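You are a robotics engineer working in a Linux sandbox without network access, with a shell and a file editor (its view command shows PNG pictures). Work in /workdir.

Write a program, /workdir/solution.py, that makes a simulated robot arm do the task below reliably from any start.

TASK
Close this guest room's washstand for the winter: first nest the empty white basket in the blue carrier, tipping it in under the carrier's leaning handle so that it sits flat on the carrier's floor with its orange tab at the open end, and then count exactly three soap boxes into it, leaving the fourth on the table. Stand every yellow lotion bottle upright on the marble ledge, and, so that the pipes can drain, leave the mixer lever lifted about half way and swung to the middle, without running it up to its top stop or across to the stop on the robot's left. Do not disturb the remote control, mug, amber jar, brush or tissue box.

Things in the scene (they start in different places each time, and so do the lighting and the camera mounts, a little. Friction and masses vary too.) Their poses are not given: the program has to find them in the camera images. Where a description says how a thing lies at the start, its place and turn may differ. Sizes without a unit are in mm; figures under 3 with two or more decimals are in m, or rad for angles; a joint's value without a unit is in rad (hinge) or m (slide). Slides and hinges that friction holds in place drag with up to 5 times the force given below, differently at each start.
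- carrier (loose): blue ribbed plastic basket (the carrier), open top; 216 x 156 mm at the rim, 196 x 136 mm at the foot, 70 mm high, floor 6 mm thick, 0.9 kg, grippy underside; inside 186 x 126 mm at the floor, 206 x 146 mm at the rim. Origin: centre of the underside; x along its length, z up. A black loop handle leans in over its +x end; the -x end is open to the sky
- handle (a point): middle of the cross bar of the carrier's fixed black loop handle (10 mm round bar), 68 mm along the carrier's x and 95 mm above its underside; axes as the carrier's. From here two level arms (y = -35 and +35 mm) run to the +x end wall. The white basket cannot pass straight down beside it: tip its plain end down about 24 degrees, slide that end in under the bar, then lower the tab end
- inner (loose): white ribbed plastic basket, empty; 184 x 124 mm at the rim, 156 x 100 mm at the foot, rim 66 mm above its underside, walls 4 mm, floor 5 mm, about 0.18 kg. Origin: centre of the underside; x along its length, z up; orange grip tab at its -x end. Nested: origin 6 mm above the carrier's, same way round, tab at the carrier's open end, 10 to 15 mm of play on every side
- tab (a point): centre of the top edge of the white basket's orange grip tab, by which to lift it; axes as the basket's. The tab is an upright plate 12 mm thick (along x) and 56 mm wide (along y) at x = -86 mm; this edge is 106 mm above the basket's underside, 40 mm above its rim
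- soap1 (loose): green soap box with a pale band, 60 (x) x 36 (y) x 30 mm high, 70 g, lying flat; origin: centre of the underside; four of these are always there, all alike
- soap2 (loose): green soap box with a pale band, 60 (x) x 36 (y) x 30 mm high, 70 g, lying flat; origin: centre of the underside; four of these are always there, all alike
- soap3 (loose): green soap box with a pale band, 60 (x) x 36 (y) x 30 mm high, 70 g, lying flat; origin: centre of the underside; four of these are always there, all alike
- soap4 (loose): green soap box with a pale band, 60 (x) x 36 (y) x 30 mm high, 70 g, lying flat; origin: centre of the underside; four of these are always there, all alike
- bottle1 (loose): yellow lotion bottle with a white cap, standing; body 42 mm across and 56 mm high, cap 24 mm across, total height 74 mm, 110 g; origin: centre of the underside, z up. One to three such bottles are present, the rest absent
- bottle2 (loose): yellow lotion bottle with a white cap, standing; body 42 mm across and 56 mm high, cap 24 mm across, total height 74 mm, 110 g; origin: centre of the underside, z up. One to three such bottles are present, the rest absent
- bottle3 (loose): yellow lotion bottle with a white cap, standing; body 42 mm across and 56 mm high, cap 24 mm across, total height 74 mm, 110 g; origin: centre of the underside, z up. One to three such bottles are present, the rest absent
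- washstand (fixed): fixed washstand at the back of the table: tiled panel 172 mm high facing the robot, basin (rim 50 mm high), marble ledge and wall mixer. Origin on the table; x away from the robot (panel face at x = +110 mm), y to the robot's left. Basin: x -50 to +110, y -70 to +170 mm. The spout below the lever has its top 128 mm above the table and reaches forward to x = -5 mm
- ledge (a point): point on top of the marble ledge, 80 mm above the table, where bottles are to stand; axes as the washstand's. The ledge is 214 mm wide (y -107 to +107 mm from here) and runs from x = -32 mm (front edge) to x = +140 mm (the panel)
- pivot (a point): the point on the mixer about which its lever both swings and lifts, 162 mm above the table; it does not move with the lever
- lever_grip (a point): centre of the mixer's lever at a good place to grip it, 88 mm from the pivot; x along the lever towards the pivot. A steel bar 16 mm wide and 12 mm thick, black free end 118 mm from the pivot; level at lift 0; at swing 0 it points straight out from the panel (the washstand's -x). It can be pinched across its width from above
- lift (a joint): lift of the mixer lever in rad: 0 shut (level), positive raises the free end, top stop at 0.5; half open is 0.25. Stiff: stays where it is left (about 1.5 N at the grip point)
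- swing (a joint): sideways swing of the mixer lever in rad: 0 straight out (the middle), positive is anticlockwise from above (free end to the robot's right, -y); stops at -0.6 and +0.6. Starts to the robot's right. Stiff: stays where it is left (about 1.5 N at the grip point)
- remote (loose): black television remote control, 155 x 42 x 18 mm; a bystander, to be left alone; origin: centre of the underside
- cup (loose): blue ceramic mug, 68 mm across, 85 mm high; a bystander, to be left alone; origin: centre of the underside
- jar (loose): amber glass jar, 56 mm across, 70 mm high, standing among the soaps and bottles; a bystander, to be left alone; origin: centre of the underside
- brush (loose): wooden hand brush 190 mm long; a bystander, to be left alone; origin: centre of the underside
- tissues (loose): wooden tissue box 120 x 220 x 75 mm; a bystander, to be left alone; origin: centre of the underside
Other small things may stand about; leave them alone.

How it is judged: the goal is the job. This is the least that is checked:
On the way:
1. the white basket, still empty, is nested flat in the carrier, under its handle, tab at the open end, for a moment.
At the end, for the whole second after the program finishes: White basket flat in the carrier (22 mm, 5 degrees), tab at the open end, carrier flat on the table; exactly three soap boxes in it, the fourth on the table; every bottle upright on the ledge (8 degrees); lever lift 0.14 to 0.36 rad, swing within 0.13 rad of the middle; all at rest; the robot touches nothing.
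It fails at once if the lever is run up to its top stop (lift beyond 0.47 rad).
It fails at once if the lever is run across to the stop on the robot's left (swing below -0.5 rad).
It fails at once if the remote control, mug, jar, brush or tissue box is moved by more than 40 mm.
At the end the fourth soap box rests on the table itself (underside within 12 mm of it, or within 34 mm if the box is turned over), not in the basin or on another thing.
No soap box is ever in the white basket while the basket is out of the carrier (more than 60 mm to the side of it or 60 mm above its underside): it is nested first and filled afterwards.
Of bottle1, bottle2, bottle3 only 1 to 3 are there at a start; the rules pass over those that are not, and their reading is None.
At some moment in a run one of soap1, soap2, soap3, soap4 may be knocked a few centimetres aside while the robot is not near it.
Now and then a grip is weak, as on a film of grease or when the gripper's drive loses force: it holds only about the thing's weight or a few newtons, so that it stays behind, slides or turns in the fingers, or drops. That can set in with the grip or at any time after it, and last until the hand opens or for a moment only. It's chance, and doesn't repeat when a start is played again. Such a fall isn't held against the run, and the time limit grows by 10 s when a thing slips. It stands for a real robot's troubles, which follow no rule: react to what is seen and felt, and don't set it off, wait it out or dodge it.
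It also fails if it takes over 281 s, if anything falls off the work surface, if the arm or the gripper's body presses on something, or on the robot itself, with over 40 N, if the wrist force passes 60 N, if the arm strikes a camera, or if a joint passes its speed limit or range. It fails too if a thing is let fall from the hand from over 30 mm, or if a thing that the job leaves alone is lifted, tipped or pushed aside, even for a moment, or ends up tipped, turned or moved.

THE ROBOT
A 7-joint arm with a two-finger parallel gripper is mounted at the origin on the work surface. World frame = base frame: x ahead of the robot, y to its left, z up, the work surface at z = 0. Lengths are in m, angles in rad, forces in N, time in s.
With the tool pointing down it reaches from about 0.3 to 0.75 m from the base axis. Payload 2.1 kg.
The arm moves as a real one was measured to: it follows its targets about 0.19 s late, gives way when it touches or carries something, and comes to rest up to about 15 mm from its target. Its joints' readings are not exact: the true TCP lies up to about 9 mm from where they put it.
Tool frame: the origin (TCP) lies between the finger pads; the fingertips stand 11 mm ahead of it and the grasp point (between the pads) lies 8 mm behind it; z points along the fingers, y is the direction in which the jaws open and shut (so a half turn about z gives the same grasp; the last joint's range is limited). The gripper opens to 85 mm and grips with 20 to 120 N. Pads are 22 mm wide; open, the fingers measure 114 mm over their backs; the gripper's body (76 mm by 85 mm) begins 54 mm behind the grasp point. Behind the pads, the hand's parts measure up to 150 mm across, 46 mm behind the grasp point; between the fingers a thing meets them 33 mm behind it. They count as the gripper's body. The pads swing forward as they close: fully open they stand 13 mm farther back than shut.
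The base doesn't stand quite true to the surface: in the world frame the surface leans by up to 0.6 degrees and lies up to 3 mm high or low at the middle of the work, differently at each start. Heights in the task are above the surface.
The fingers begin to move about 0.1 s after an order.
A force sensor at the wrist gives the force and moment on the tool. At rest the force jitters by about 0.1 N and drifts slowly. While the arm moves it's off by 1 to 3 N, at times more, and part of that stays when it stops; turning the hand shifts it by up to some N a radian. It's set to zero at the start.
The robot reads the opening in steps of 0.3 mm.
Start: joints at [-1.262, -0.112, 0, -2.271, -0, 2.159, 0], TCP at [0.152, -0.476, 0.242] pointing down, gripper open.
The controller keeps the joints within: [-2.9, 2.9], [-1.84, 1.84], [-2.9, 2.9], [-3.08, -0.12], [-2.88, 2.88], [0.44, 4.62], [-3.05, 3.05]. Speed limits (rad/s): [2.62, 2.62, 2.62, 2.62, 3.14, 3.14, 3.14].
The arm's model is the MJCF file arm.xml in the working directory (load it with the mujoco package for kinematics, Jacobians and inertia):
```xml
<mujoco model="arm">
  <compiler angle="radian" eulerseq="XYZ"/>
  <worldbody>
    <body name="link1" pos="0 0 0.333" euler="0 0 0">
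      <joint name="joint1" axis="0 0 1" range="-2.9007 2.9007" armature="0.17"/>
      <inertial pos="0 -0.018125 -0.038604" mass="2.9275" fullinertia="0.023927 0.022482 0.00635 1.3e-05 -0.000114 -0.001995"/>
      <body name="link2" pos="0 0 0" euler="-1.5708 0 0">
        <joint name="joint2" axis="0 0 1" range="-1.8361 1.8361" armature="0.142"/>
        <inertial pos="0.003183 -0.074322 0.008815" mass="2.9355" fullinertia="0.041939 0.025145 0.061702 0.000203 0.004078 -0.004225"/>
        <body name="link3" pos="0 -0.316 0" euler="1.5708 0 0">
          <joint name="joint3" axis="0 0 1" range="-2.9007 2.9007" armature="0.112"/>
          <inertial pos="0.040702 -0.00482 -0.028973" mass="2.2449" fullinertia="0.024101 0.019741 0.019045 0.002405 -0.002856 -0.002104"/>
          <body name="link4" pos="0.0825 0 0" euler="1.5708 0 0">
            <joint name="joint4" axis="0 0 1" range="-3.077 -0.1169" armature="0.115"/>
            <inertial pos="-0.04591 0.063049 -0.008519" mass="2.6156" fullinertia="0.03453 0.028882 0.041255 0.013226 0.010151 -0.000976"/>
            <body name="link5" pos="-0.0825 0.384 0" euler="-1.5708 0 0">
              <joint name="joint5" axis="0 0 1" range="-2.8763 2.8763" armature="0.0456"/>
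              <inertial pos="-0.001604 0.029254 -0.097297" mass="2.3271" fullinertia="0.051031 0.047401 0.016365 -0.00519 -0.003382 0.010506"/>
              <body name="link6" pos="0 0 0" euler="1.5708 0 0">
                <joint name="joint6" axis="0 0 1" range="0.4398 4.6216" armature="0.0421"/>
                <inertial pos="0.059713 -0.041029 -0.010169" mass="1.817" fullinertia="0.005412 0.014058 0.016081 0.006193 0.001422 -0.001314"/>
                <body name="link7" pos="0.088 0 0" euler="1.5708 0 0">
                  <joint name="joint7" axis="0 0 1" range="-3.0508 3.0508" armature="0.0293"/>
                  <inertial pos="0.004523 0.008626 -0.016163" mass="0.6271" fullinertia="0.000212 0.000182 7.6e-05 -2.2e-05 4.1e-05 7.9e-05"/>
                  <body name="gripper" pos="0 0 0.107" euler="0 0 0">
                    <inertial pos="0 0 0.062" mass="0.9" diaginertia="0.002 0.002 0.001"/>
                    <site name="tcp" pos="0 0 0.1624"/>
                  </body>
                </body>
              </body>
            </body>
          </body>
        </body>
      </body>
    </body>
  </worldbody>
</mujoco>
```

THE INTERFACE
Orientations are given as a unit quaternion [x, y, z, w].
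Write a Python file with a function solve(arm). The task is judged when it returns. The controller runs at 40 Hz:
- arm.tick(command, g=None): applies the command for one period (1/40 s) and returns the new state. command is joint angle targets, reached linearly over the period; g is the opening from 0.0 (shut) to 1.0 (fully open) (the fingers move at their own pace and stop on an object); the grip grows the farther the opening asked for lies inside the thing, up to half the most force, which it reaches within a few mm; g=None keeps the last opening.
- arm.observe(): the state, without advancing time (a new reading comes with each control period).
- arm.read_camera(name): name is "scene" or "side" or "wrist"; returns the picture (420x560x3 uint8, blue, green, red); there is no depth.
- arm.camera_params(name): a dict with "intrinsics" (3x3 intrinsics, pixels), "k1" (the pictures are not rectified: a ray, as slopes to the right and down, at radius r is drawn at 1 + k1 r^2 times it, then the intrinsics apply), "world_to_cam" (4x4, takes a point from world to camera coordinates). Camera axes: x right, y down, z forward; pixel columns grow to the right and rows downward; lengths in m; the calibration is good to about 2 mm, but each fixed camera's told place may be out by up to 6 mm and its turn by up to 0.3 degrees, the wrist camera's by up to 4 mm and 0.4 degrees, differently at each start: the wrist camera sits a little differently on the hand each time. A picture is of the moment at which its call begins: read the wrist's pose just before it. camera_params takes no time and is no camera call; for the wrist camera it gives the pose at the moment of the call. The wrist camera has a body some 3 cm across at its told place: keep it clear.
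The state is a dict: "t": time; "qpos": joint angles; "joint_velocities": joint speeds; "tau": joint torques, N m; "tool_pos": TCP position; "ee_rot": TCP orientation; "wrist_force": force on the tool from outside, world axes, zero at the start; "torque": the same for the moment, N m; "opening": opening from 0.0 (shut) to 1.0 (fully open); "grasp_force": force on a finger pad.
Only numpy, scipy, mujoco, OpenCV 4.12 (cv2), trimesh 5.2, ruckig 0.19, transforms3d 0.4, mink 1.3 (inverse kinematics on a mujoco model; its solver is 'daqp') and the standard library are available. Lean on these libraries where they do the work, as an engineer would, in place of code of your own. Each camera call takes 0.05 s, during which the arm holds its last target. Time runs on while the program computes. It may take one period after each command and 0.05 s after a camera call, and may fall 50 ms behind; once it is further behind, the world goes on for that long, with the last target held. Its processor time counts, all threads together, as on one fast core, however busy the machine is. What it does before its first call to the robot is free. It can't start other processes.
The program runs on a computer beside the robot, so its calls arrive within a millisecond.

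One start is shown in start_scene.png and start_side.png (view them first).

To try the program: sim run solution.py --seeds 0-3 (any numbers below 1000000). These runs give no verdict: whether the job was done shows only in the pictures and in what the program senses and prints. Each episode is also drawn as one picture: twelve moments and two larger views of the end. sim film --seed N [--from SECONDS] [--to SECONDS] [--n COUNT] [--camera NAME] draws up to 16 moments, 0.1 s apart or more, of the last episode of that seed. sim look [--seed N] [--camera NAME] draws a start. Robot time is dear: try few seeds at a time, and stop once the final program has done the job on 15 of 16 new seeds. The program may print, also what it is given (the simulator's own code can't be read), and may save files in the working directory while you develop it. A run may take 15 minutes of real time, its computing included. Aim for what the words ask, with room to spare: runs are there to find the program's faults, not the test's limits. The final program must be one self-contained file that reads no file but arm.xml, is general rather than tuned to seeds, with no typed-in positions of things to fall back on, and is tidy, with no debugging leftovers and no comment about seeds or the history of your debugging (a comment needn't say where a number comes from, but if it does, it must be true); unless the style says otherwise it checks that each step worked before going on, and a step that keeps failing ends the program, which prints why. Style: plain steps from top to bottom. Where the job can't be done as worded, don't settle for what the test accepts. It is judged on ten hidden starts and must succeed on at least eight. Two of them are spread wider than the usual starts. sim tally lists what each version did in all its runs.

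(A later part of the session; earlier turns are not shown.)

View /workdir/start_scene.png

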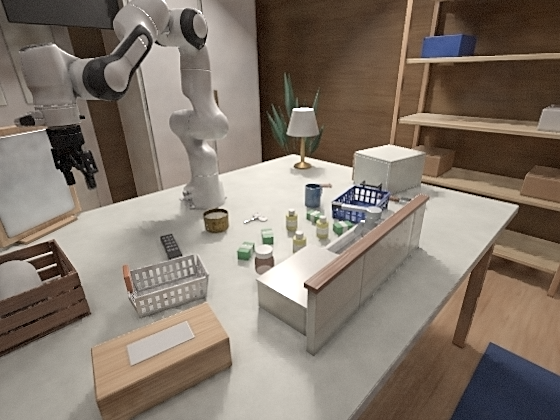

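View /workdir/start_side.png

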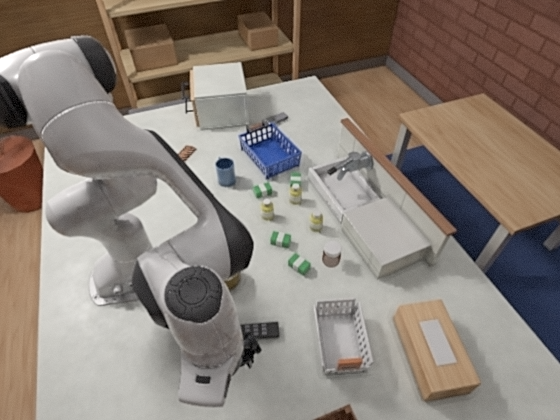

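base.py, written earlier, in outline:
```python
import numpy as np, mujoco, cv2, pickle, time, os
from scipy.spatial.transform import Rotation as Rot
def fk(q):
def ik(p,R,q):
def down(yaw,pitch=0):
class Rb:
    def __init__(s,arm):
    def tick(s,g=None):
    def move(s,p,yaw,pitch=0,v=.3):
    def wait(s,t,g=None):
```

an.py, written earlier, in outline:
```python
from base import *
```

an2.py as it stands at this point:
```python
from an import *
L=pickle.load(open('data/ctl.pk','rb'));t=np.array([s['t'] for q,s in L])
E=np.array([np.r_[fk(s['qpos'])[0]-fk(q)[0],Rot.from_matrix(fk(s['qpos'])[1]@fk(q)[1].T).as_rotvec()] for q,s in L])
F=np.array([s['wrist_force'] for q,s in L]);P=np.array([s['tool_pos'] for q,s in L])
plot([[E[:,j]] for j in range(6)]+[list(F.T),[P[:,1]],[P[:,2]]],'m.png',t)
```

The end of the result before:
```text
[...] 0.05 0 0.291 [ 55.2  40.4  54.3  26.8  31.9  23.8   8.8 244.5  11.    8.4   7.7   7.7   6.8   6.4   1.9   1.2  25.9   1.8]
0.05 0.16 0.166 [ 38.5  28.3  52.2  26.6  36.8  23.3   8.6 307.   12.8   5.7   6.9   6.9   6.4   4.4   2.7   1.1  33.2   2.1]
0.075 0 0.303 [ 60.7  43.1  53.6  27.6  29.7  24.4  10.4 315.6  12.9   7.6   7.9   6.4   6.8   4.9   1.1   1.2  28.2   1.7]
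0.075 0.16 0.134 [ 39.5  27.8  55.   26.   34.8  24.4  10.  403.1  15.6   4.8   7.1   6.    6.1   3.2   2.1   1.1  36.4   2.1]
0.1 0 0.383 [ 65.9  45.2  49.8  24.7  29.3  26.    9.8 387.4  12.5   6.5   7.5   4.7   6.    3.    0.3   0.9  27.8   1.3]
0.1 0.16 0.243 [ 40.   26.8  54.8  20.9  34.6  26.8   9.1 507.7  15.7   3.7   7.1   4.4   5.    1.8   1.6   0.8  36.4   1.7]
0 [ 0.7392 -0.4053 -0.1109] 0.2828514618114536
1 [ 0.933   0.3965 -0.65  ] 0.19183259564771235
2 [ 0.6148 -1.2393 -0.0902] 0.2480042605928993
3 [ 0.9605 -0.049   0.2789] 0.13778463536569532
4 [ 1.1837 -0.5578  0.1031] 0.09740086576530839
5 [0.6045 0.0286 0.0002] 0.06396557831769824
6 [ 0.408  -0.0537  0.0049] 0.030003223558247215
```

```bash
cd /workdir; cat > csim.py <<'E'
from base import *
from collections import deque
KQ=np.array([40,30,50,25,35,25,10.]);DQ=np.array([4,6,5,5,3,2,1.]);KX=np.array([400,400,400,15,15,15.]);DX=np.array([37,37,37,2,2,2.]);FR=np.array([.75,.95,.65,.96,1.15,.6,.41])
def KD(m,d):
    J=np.zeros((6,7));mujoco.mj_jacBody(m,d,J[:3],J[3:],m.nbody-1);return np.diag(KQ)+J.T@(KX[:,None]*J),np.diag(DQ)+J.T@(DX[:,None]*J)
class Fake:
    def __init__(s,fs=1,load=0):
        s.m=mujoco.MjModel.from_xml_path('arm.xml');s.m.dof_frictionloss[:]=FR*fs;s.m.opt.timestep=.00125;s.m.opt.noslip_iterations=5;s.d=mujoco.MjData(s.m);s.d.qpos[:]=[-1.262,-.112,0,-2.271,0,2.159,0];mujoco.mj_forward(s.m,s.d);s.c=s.d.qpos.copy();s.buf=deque([s.c]*36);s.d.xfrc_applied[-1,2]=-load
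    def observe(s): return dict(t=s.d.time,qpos=s.d.qpos.copy(),tool_pos=s.d.site_xpos[0].copy())
    def tick(s,c,g=None):
        for i in range(20):
            s.buf.append(s.c+(c-s.c)*(i+1)/20);K,Dm=KD(s.m,s.d);s.d.qfrc_applied[:]=s.d.qfrc_bias+K@(s.buf.popleft()-s.d.qpos)-Dm@s.d.qvel+[0,-.5,0,.2,0,0,0];mujoco.mj_step(s.m,s.d)
        s.c=c.copy();return s.observe()
class R3(Rb):
    def __init__(s,a,G):
        super().__init__(a);s.h=deque([s.q.copy()]*3,3);s.I=np.zeros(7);s.f=np.zeros(7);s.G=G
    def tick(s,g=None):
        kp,ki,ff,am,dl=s.G
        dq=s.q-s.h[-1];e=s.h[0]-s.s['qpos'];a=(dq-(s.h[-1]-s.h[-2]))/DT**2;s.h.append(s.q.copy())
        fk(s.q);mujoco.mj_comPos(M,D);K,Dm=KD(M,D);mujoco.mj_makeM(M,D);ma=np.zeros(7);mujoco.mj_mulM(M,D,ma,a)
        s.f=np.clip(s.f+dq/dl,-1,1);s.I=np.clip(s.I+ki*DT*e,-.05,.05)
        s.s=s.a.tick(s.q+np.linalg.solve(K,Dm@dq/DT+ff*FR*s.f+am*ma)+kp*e+s.I,g);s.log.append((s.h[0].copy(),s.s))
def seq(r):
    r.move((.45,-.1,.3),0);o=[]
    for p,y,v in [((.5,.2,.3),1,.3),((.5,.2,.22),1,.08),((.505,.204,.22),1,.08),((.505,.204,.18),1,.03),((.45,-.1,.3),0,.3)]:
        n=len(r.log);r.move(p,y,v=v);r.wait(.3)
        E=np.array([np.r_[np.linalg.norm(fk(s['qpos'])[0]-fk(q)[0])*1e3,np.degrees(Rot.from_matrix(fk(s['qpos'])[1]@fk(q)[1].T).magnitude())] for q,s in r.log[n:]])
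        o.append('%.1f/%.1f %.1f/%.1f |'%(E[:,0].max(),E[-1,0],E[:,1].max(),E[-1,1]))
    print(r.G,*o)
if __name__=='__main__':
  for G in [(0,0,0,0,1e-3),(0,0,.9,1,1e-3),(0,2,.9,1,1e-3),(.3,2,.9,1,1e-3),(.3,3,.9,0,1e-3),(.5,3,.9,1,1e-3),(.5,3,.7,1,1e-3),(.5,3,.9,1,3e-4),(.5,5,.9,1,1e-3),(.8,4,.8,1,1e-3)]:
    seq(R3(Fake(load=2),G))
E
python csim.py
```

```text
(0, 0, 0, 0, 0.001) 16.7/7.9 2.0/1.5 | 8.3/5.1 1.7/1.7 | 8.7/8.6 1.7/1.4 | 8.6/4.3 1.5/1.5 | 20.4/4.3 1.8/1.5 |
(0, 0, 0.9, 1, 0.001) 5.2/3.0 0.5/0.3 | 3.7/2.7 0.4/0.3 | 3.5/3.0 0.3/0.2 | 3.0/2.6 0.3/0.3 | 4.2/3.0 0.5/0.2 |
(0, 2, 0.9, 1, 0.001) 4.1/2.8 0.4/0.3 | 2.6/0.6 0.3/0.0 | 0.7/0.2 0.1/0.1 | 0.5/0.2 0.1/0.1 | 3.4/1.7 0.5/0.3 |
(0.3, 2, 0.9, 1, 0.001) 3.1/1.8 0.3/0.2 | 1.8/0.4 0.2/0.0 | 0.9/0.3 0.1/0.1 | 0.6/0.2 0.1/0.1 | 2.8/1.4 0.4/0.2 |
(0.3, 3, 0.9, 0, 0.001) 17.3/8.7 1.2/0.6 | 8.8/1.9 0.5/0.1 | 5.5/2.0 0.4/0.2 | 2.4/0.3 0.4/0.1 | 14.7/7.9 1.2/1.1 |
(0.5, 3, 0.9, 1, 0.001) 2.7/1.4 0.3/0.2 | 1.4/0.3 0.2/0.0 | 0.9/0.3 0.1/0.0 | 0.7/0.2 0.1/0.1 | 2.7/1.1 0.3/0.2 |
(0.5, 3, 0.7, 1, 0.001) 2.2/1.3 0.4/0.2 | 1.8/0.3 0.3/0.1 | 1.5/0.2 0.2/0.2 | 1.3/0.2 0.2/0.1 | 3.0/0.6 0.4/0.3 |
(0.5, 3, 0.9, 1, 0.0003) 2.5/1.4 0.3/0.2 | 1.3/0.3 0.2/0.0 | 0.7/0.3 0.1/0.0 | 0.7/0.2 0.1/0.1 | 2.5/1.2 0.3/0.2 |
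(0.5, 5, 0.9, 1, 0.001) 3.1/1.2 0.4/0.2 | 1.2/0.2 0.2/0.0 | 1.0/0.3 0.1/0.0 | 0.8/0.2 0.1/0.1 | 3.1/1.4 0.3/0.1 |
(0.8, 4, 0.8, 1, 0.001) 2.3/1.3 0.4/0.2 | 1.3/0.2 0.2/0.1 | 1.1/0.3 0.2/0.1 | 0.7/0.1 0.2/0.1 | 2.3/0.4 0.4/0.2 |
```

```bash
cd /workdir; cat > motion.py <<'E'
from collections import deque

import cv2
import mujoco
import numpy as np
from scipy.optimize import least_squares, minimize
from scipy.spatial.transform import Rotation

cv2.setNumThreads(1)
MM = 1e-3
DT = 1 / 40


class Failure(Exception):
    """A step that cannot be completed; the message says why."""


# ---------------------------------------------------------------- geometry

def pose(x=0.0, y=0.0, z=0.0, yaw=0.0, pitch=0.0, roll=0.0):
    """4x4 transform: translation, then turns about z, y and x."""
    cy, sy, cp, sp, cr, sr = np.cos(yaw), np.sin(yaw), np.cos(pitch), np.sin(pitch), np.cos(roll), np.sin(roll)
    return np.array([[cy * cp, cy * sp * sr - sy * cr, cy * sp * cr + sy * sr, x],
                     [sy * cp, sy * sp * sr + cy * cr, sy * sp * cr - cy * sr, y],
                     [-sp, cp * sr, cp * cr, z],
                     [0, 0, 0, 1.0]])


def apply(T, points):
    return np.asarray(points) @ T[:3, :3].T + T[:3, 3]


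def yaw_of(T):
    return np.arctan2(T[1, 0], T[0, 0])


def wrap(angle, period=2 * np.pi):
    return (angle + period / 2) % period - period / 2


def raised(T, dz):
    return pose(z=dz) @ T


def at_height(T, z):
    return raised(T, z - T[2, 3])


def box(x0, x1, y0, y1, z0, z1):
    """Corners, in m, of a box given in mm."""
    return MM * np.array([[x, y, z] for x in (x0, x1) for y in (y0, y1) for z in (z0, z1)])


def ring(radius, z, n=24):
    """Points, in m, of a level circle given in mm."""
    a = np.arange(n) * 2 * np.pi / n
    return MM * np.c_[radius * np.cos(a), radius * np.sin(a), np.full(n, z)]


def rectangle(x0, x1, y0, y1, z):
    """Edges (end point pairs), in m, of a level rectangle given in mm."""
    c = MM * np.array([[x0, y0, z], [x0, y1, z], [x1, y1, z], [x1, y0, z]])
    return np.stack([c, np.roll(c, -1, 0)], 1)


# ---------------------------------------------------------------- the arm

# A hand pose is the tool pose turned over, so that a hand pointing down has z up like the things it holds.
FLIP = pose(roll=np.pi)
Q_LOW = np.array([-2.9, -1.84, -2.9, -3.08, -2.88, 0.44, -3.05]) + 0.08
Q_HIGH = np.array([2.9, 1.84, 2.9, -0.12, 2.88, 4.62, 3.05]) - 0.08
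FREE_JOINTS = [0, 1, 3, 4, 5, 6]
STROKE = 85 * MM

# The arm's spring, damper and friction, fitted to its logged torques.
JOINT_K = np.diag([40, 30, 50, 25, 35, 25, 10.0])
JOINT_D = np.diag([4, 6, 5, 5, 3, 2, 1.0])
FLANGE_K = np.diag([400, 400, 400, 15, 15, 15.0])
FLANGE_D = np.diag([37, 37, 37, 2, 2, 2.0])
FRICTION = 0.85 * np.array([0.75, 0.95, 0.65, 0.96, 1.15, 0.6, 0.41])


class Robot:
    """Smooth Cartesian moves, with the arm's lag and friction compensated."""

    def __init__(self, arm):
        self.model = mujoco.MjModel.from_xml_path("arm.xml")
        self.data = mujoco.MjData(self.model)
        self.arm = arm
        self.state = arm.observe()
        self.recent = deque([np.array(self.state["qpos"])] * 3, 3)
        self.forces = deque([np.zeros(3)] * 4, 4)
        self.integral = np.zeros(7)
        self.direction = np.zeros(7)
        self.opening = 1.0
        self.camera_shift = np.zeros(3)

    def forward(self, q):
        self.data.qpos[:] = q
        mujoco.mj_kinematics(self.model, self.data)
        mujoco.mj_comPos(self.model, self.data)
        T = np.eye(4)
        T[:3, :3], T[:3, 3] = self.data.site_xmat[0].reshape(3, 3), self.data.site_xpos[0]
        return T @ FLIP

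    def inverse(self, T, q):
        """Joint angles near q for a hand pose, with joint 3 left alone; None if out of reach."""
        q, J = q.copy(), np.zeros((6, 7))
        for _ in range(25):
            now = self.forward(q)
            error = np.r_[T[:3, 3] - now[:3, 3], cv2.Rodrigues(T[:3, :3] @ now[:3, :3].T)[0].ravel()]
            if np.abs(error).max() < 2e-6:
                return q if np.all((q > Q_LOW) & (q < Q_HIGH)) else None
            mujoco.mj_jacSite(self.model, self.data, J[:3], J[3:], 0)
            A = J[:, FREE_JOINTS]
            q[FREE_JOINTS] += np.clip(np.linalg.solve(A.T @ A + 1e-6 * np.eye(6), A.T @ error), -0.3, 0.3)
        return None

    @property
    def hand(self):
        return self.forward(self.state["qpos"])

    @property
    def target(self):
        return self.forward(self.recent[-1])

    @property
    def gap(self):
        return self.state["opening"] * STROKE

    @property
    def force(self):
        return np.mean(self.forces, 0)

    def step(self, q, integrate=True):
        """One control period towards joint angles q."""
        delayed, before, last = self.recent
        speed = (q - last) / DT
        acceleration = np.clip((q - 2 * last + before) / DT ** 2, -6, 6)
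        error = delayed - self.state["qpos"]
        self.recent.append(q)
        self.direction = np.clip(self.direction + (q - last) / 1e-3, -1, 1)
        if integrate:
            self.integral = np.clip(self.integral + 3 * DT * error, -0.06, 0.06)
        self.forward(q)
        J, inertia = np.zeros((6, 7)), np.zeros(7)
        mujoco.mj_jacBody(self.model, self.data, J[:3], J[3:], self.model.nbody - 1)
        mujoco.mj_makeM(self.model, self.data)
        mujoco.mj_mulM(self.model, self.data, inertia, acceleration)
        torque = inertia + (JOINT_D + J.T @ FLANGE_D @ J) @ speed + FRICTION * self.direction
        lead = np.linalg.solve(JOINT_K + J.T @ FLANGE_K @ J, torque)
        self.state = self.arm.tick(q + lead + 0.4 * error + self.integral, self.opening)
        self.forces.append(np.array(self.state["wrist_force"]))

    def hold(self, seconds, integrate=True):
        for _ in range(round(seconds / DT)):
            self.step(self.recent[-1], integrate)

    def settle(self):
        """Wait until the hand is at its target and still."""
        self.hold(0.15)
        for _ in range(30):
            if (np.linalg.norm(self.hand[:3, 3] - self.target[:3, 3]) < 1.5 * MM
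                    and np.abs(self.state["joint_velocities"]).max() < 0.02):
                break
            self.hold(DT)

    def set_gap(self, gap, wait=True):
        self.opening = float(np.clip(gap / STROKE, 0, 1))
        if wait:
            self.hold(0.3 + 0.65 * abs(self.opening - self.state["opening"]), integrate=False)

    def wrist_yaw(self, T):
        """The hand's yaw at pose T, unwrapped about the middle of the last joint's range."""
        bearing = np.arctan2(T[1, 3], T[0, 3])
        return bearing + wrap(yaw_of(T) - bearing)

    def coordinates(self, T):
        return np.r_[T[:3, 3], self.wrist_yaw(T), -np.arcsin(T[2, 0]), np.arctan2(T[2, 1], T[2, 2])]

    def plan(self, poses, speed, turn_speed=1.7):
        """Joint angles, one row per period, through the poses with rounded corners; None if out of reach."""
        knots = np.array([self.coordinates(T) for T in [self.target, *poses]])
        steps = np.diff(knots, axis=0)
        spans = np.maximum(np.linalg.norm(steps[:, :3], axis=1) / speed, np.abs(steps[:, 3:]).max(1) / turn_speed)
        times = np.r_[0, np.cumsum(spans + 1e-4)]
        window = np.hanning(int((0.3 + 1.2 * speed + 0.15 * min(np.abs(steps[:, 3:]).max(), 1)) / DT) + 2)
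        t = np.arange(1 - len(window), np.ceil(times[-1] / DT) + len(window)) * DT
        path = np.array([np.convolve(np.interp(t, times, k), window / window.sum(), "valid") for k in knots.T]).T
        q, rows = self.recent[-1], []
        for p in path[1:]:
            q = self.inverse(pose(*p), q)
            if q is None:
                return None
            rows.append(q)
        return np.array(rows)

    def move(self, *poses, speed=0.3, stop=None, turn_speed=1.7):
        """Move through the poses. Returns False if stop() ended the move early."""
        for _ in range(4):
            rows = self.plan(poses, speed, turn_speed)
            if rows is None:
                raise Failure(f"a pose near {poses[-1][:3, 3].round(3)} is out of the arm's reach")
            if np.abs(np.diff(rows, axis=0)).max() / DT < 2.0:
                break
            speed, turn_speed = 0.6 * speed, 0.6 * turn_speed
        else:
            raise Failure("the move would need too much joint speed")
        for i, q in enumerate(rows):
            self.step(q)
            if stop and stop():
                self.brake(rows[i:])
                return False
        return True

    def brake(self, rows):
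        """Slow to a halt along the rest of a planned path."""
        n = 1 + int(np.abs(self.recent[-1] - self.recent[-2]).max() / DT ** 2 / 4)
        for s in np.cumsum(np.linspace(1, 0, n + 1)[1:]):
            self.step(np.array([np.interp(s, np.arange(len(rows)), column) for column in rows.T]), False)
E
cat motion.py > p3.py; cat >> p3.py <<'E'
import pickle,os
def solve(arm):
    r=Robot(arm); V=[]; E=[]
    def snap(n='wrist'):
        p=arm.camera_params(n); st=arm.observe(); V.append(dict(name=n,par=p,st=st,img=arm.read_camera(n)))
    snap('scene');snap('side')
    for x,y in [(.47,-.4),(.47,-.15),(.47,.1),(.47,.35),(.65,.12),(.65,-.12)]:
        m=[0]
        def mon(): m[0]=max(m[0],np.linalg.norm(r.hand[:3,3]-r.forward(r.recent[0])[:3,3]))
        t=r.state['t'];r.move(pose(x,y,.32),stop=mon); t1=r.state['t']; r.settle(); E.append((round(t1-t,2),round(r.state['t']-t1,2),round(m[0]*1e3,1),round(1e3*np.linalg.norm(r.hand[:3,3]-r.target[:3,3]),1))); snap()
    print(np.array(E).tolist())
    pickle.dump(V,open(f'data/s{os.getpid()}.pk','wb')); print(os.getpid())
E
sim run p3.py --seeds 1,2,4,5,6,7
```

```text
seed 1: ran (16.02 s)
  peaks (forces smoothed over 0.04 s; joint_speed as a share of its limit): {'wrist_N': 1.84, 'joint_speed': 0.26}
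  printed:
    [[2.05, 0.9, 5.0, 2.3], [1.58, 0.9, 7.5, 3.5], [1.58, 0.9, 13.2, 1.6], [1.57, 0.9, 11.3, 2.4], [1.7, 0.9, 8.2, 2.6], [1.55, 0.15, 9.4, 1.1]]
    4569
seed 2: ran (16.02 s)
  peaks (forces smoothed over 0.04 s; joint_speed as a share of its limit): {'wrist_N': 1.83, 'joint_speed': 0.26}
  printed:
    [[2.05, 0.9, 5.0, 2.3], [1.58, 0.9, 7.5, 3.5], [1.58, 0.9, 13.2, 1.6], [1.57, 0.9, 11.3, 2.4], [1.7, 0.9, 8.2, 2.6], [1.55, 0.15, 9.4, 1.1]]
    4572
seed 4: ran (16.02 s)
  peaks (forces smoothed over 0.04 s; joint_speed as a share of its limit): {'wrist_N': 1.82, 'joint_speed': 0.26}
  printed:
    [[2.05, 0.9, 5.0, 2.3], [1.58, 0.9, 7.5, 3.5], [1.58, 0.9, 13.2, 1.6], [1.57, 0.9, 11.3, 2.4], [1.7, 0.9, 8.2, 2.6], [1.55, 0.15, 9.4, 1.1]]
    4570
seed 5: ran (16.02 s)
  peaks (forces smoothed over 0.04 s; joint_speed as a share of its limit): {'wrist_N': 1.8, 'joint_speed': 0.26}
  printed:
    [[2.05, 0.9, 5.0, 2.3], [1.58, 0.9, 7.5, 3.5], [1.58, 0.9, 13.2, 1.7], [1.57, 0.9, 11.3, 2.4], [1.7, 0.9, 8.2, 2.5], [1.55, 0.15, 9.4, 1.1]]
    4571
seed 6: ran (16.02 s)
  peaks (forces smoothed over 0.04 s; joint_speed as a share of its limit): {'wrist_N': 1.85, 'joint_speed': 0.26}
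  printed:
    [[2.05, 0.9, 5.0, 2.3], [1.58, 0.9, 7.5, 3.5], [1.58, 0.9, 13.2, 1.6], [1.57, 0.9, 11.3, 2.4], [1.7, 0.9, 8.2, 2.5], [1.55, 0.15, 9.4, 1.1]]
    5942
seed 7: ran (16.02 s)
  peaks (forces smoothed over 0.04 s; joint_speed as a share of its limit): {'wrist_N': 1.8, 'joint_speed': 0.26}
  printed:
    [[2.05, 0.9, 5.0, 2.3], [1.58, 0.9, 7.5, 3.5], [1.58, 0.9, 13.2, 1.7], [1.57, 0.9, 11.3, 2.4], [1.7, 0.9, 8.2, 2.6], [1.55, 0.15, 9.4, 1.1]]
    5947
seed 1 drawn, picture: /workdir/pics/film_10_1.png
seed 2 drawn, picture: /workdir/pics/film_10_2.png
seed 4 drawn, picture: /workdir/pics/film_10_4.png
seed 5 drawn, picture: /workdir/pics/film_10_5.png
seed 6 drawn, picture: /workdir/pics/film_10_6.png
seed 7 drawn, picture: /workdir/pics/film_10_7.png
6 run
```

```bash
cd /workdir; for p in 4569:1 4572:2 4570:4 4571:5 5942:6 5947:7; do mv data/s${p%:*}.pk data/b${p#*:}.pk; done
python - <<'E'
s=open('motion.py').read()
s=s.replace('''[np.array(self.state["qpos"])] * 3, 3)''','''[np.array(self.state["qpos"])] * 5, 5)''')
s=s.replace('''        """One control period towards joint angles q."""
        delayed, before, last = self.recent
        speed = (q - last) / DT
''','''        """One control period towards joint angles q, which the arm reaches five periods later."""
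        delayed, _, _, before, last = self.recent
        speed = (q - before) / (2 * DT)
''')
s=s.replace("error = delayed - self.state","error = self.recent[1] - self.state").replace("delayed, _, _, before, last = self.recent","before, last = self.recent[-2], self.recent[-1]")
s=s.replace("error = self.recent[1] -","error = self.recent[0] -")
s=s.replace("self.arm.tick(q + lead","self.arm.tick(last + lead").replace("five periods","four periods")
open('motion.py','w').write(s)
E
cat motion.py > p4.py; cat >> p4.py <<'E'
import pickle,os
def solve(arm):
    L=[]
    class A:
        observe=arm.observe
        def tick(s,q,g):
            st=arm.tick(q,g); L.append((r.recent[-1].copy(),q.copy(),st)); return st
    r=Robot(A())
    for p,v in [((.47,-.15,.3,0),.3),((.5,.2,.3,1),.3),((.5,.2,.22,1),.1),((.505,.204,.22,1),.1),((.505,.204,.18,1),.03),((.45,.3,.2,1,.4),.06),((.65,-.1,.3,-.5),.3)]:
        r.move(pose(*p),speed=v); r.hold(.8)
    pickle.dump(L,open('data/ctl.pk','wb'))
E
sim run p4.py --seeds 0; cat > an2.py <<'E'
from an import *
L=pickle.load(open('data/ctl.pk','rb'));t=np.array([s['t'] for q,c,s in L])
Q=np.array([q for q,c,s in L]);A=np.array([s['qpos'] for q,c,s in L])
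for d in np.arange(2,6,.5):
    Qd=np.array([np.interp(t-d*DT,t,Q[:,j]) for j in range(7)]).T; print(d,np.std(Qd-A,0))
Qd=np.array([np.interp(t-4*DT,t,Q[:,j]) for j in range(7)]).T
E=np.array([np.r_[fk(a)[0]-fk(q)[0],Rot.from_matrix(fk(a)[1]@fk(q)[1].T).as_rotvec()] for q,a in zip(Qd,A)])
F=np.array([s['wrist_force'] for q,c,s in L]);P=np.array([s['tool_pos'] for q,c,s in L])
plot([[E[:,j]] for j in range(3)]+[list(E[:,3:].T),list(F.T),[P[:,1]],[P[:,2]]],'m.png',t)
E
python an2.py
```

View /workdir/m.png

```text
seed 0: stopped at 0.00 s: the program stopped with an error, or used up its computing time (0.0 s)
  peaks (forces smoothed over 0.04 s; joint_speed as a share of its limit): {'wrist_N': 0.0, 'joint_speed': 0.0}
  printed:
    Traceback (most recent call last):
      File "/workdir/p4.py", line 228, in solve
        r=Robot(A())
      File "/workdir/p4.py", line 90, in __init__
        self.state = arm.observe()
                     ~~~~~~~~~~~^^
    TypeError: make.<locals>.<lambda>() takes 0 positional arguments but 1 was given
1 run
No module named 'matplotlib'
Traceback (most recent call last):
  File "/workdir/an2.py", line 2, in <module>
    L=pickle.load(open('data/ctl.pk','rb'));t=np.array([s['t'] for q,c,s in L])
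                  ~~~~^^^^^^^^^^^^^^^^^^^^
FileNotFoundError: [Errno 2] No such file or directory: 'data/ctl.pk'
```

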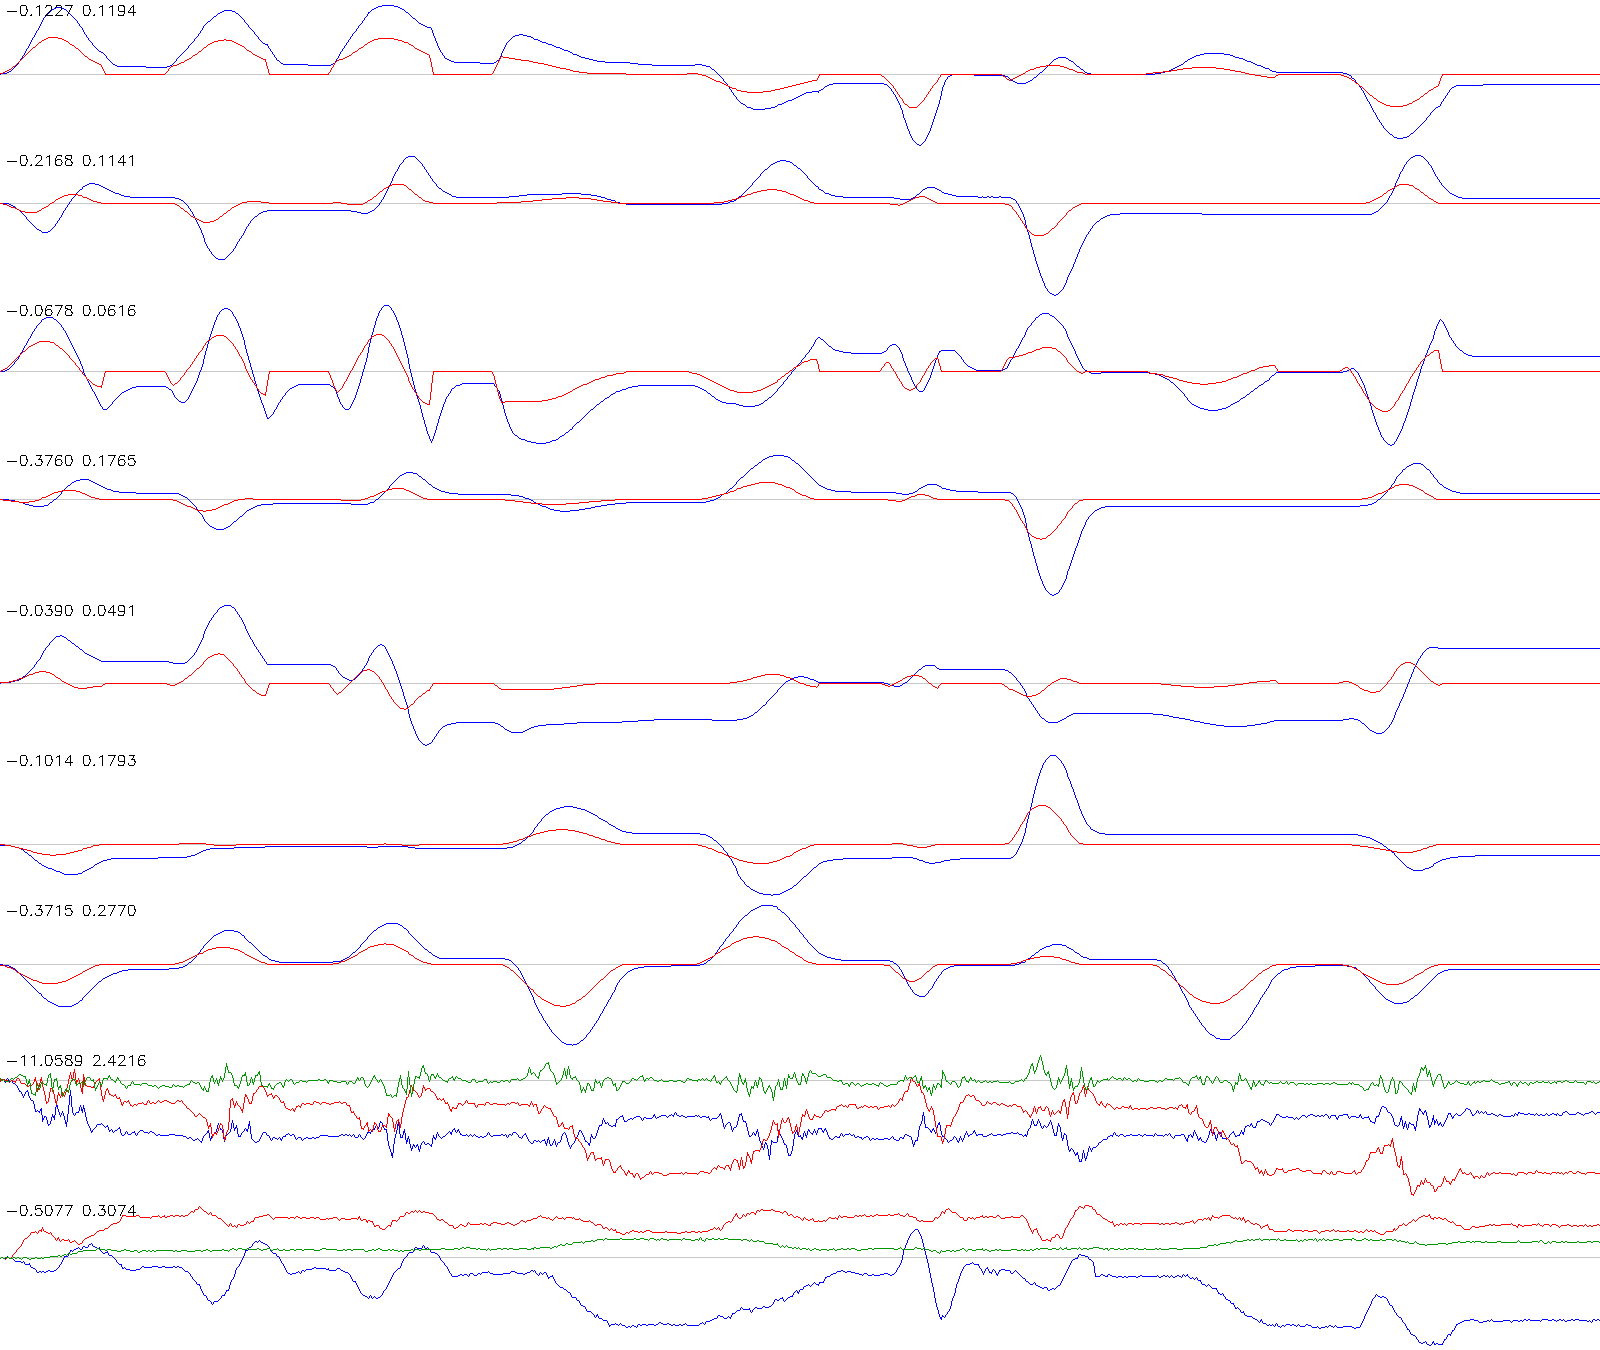

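```bash
cd /workdir; sed -i 's/observe=arm.observe/observe=staticmethod(arm.observe)/' p4.py; sim run p4.py --seeds 0; python an2.py
```

```text
seed 0: ran (19.42 s)
  peaks (forces smoothed over 0.04 s; joint_speed as a share of its limit): {'wrist_N': 1.41, 'joint_speed': 0.26}
seed 0 drawn, picture: /workdir/pics/film_12_0.png
1 run
No module named 'matplotlib'
2.0 [0.0143 0.0087 0.0016 0.01   0.003  0.0072 0.0079]
2.5 [0.0111 0.0074 0.0016 0.0084 0.0025 0.0058 0.006 ]
3.0 [0.0078 0.0062 0.0016 0.0069 0.002  0.0045 0.0041]
3.5 [0.0046 0.005  0.0016 0.0054 0.0016 0.0033 0.0024]
4.0 [0.0019 0.0039 0.0016 0.004  0.0012 0.0024 0.0011]
4.5 [0.0027 0.003  0.0016 0.0028 0.001  0.0021 0.0021]
5.0 [0.0057 0.0023 0.0016 0.0024 0.001  0.0028 0.0038]
5.5 [0.0089 0.0024 0.0016 0.0029 0.0013 0.0039 0.0057]
```

View /workdir/m.png

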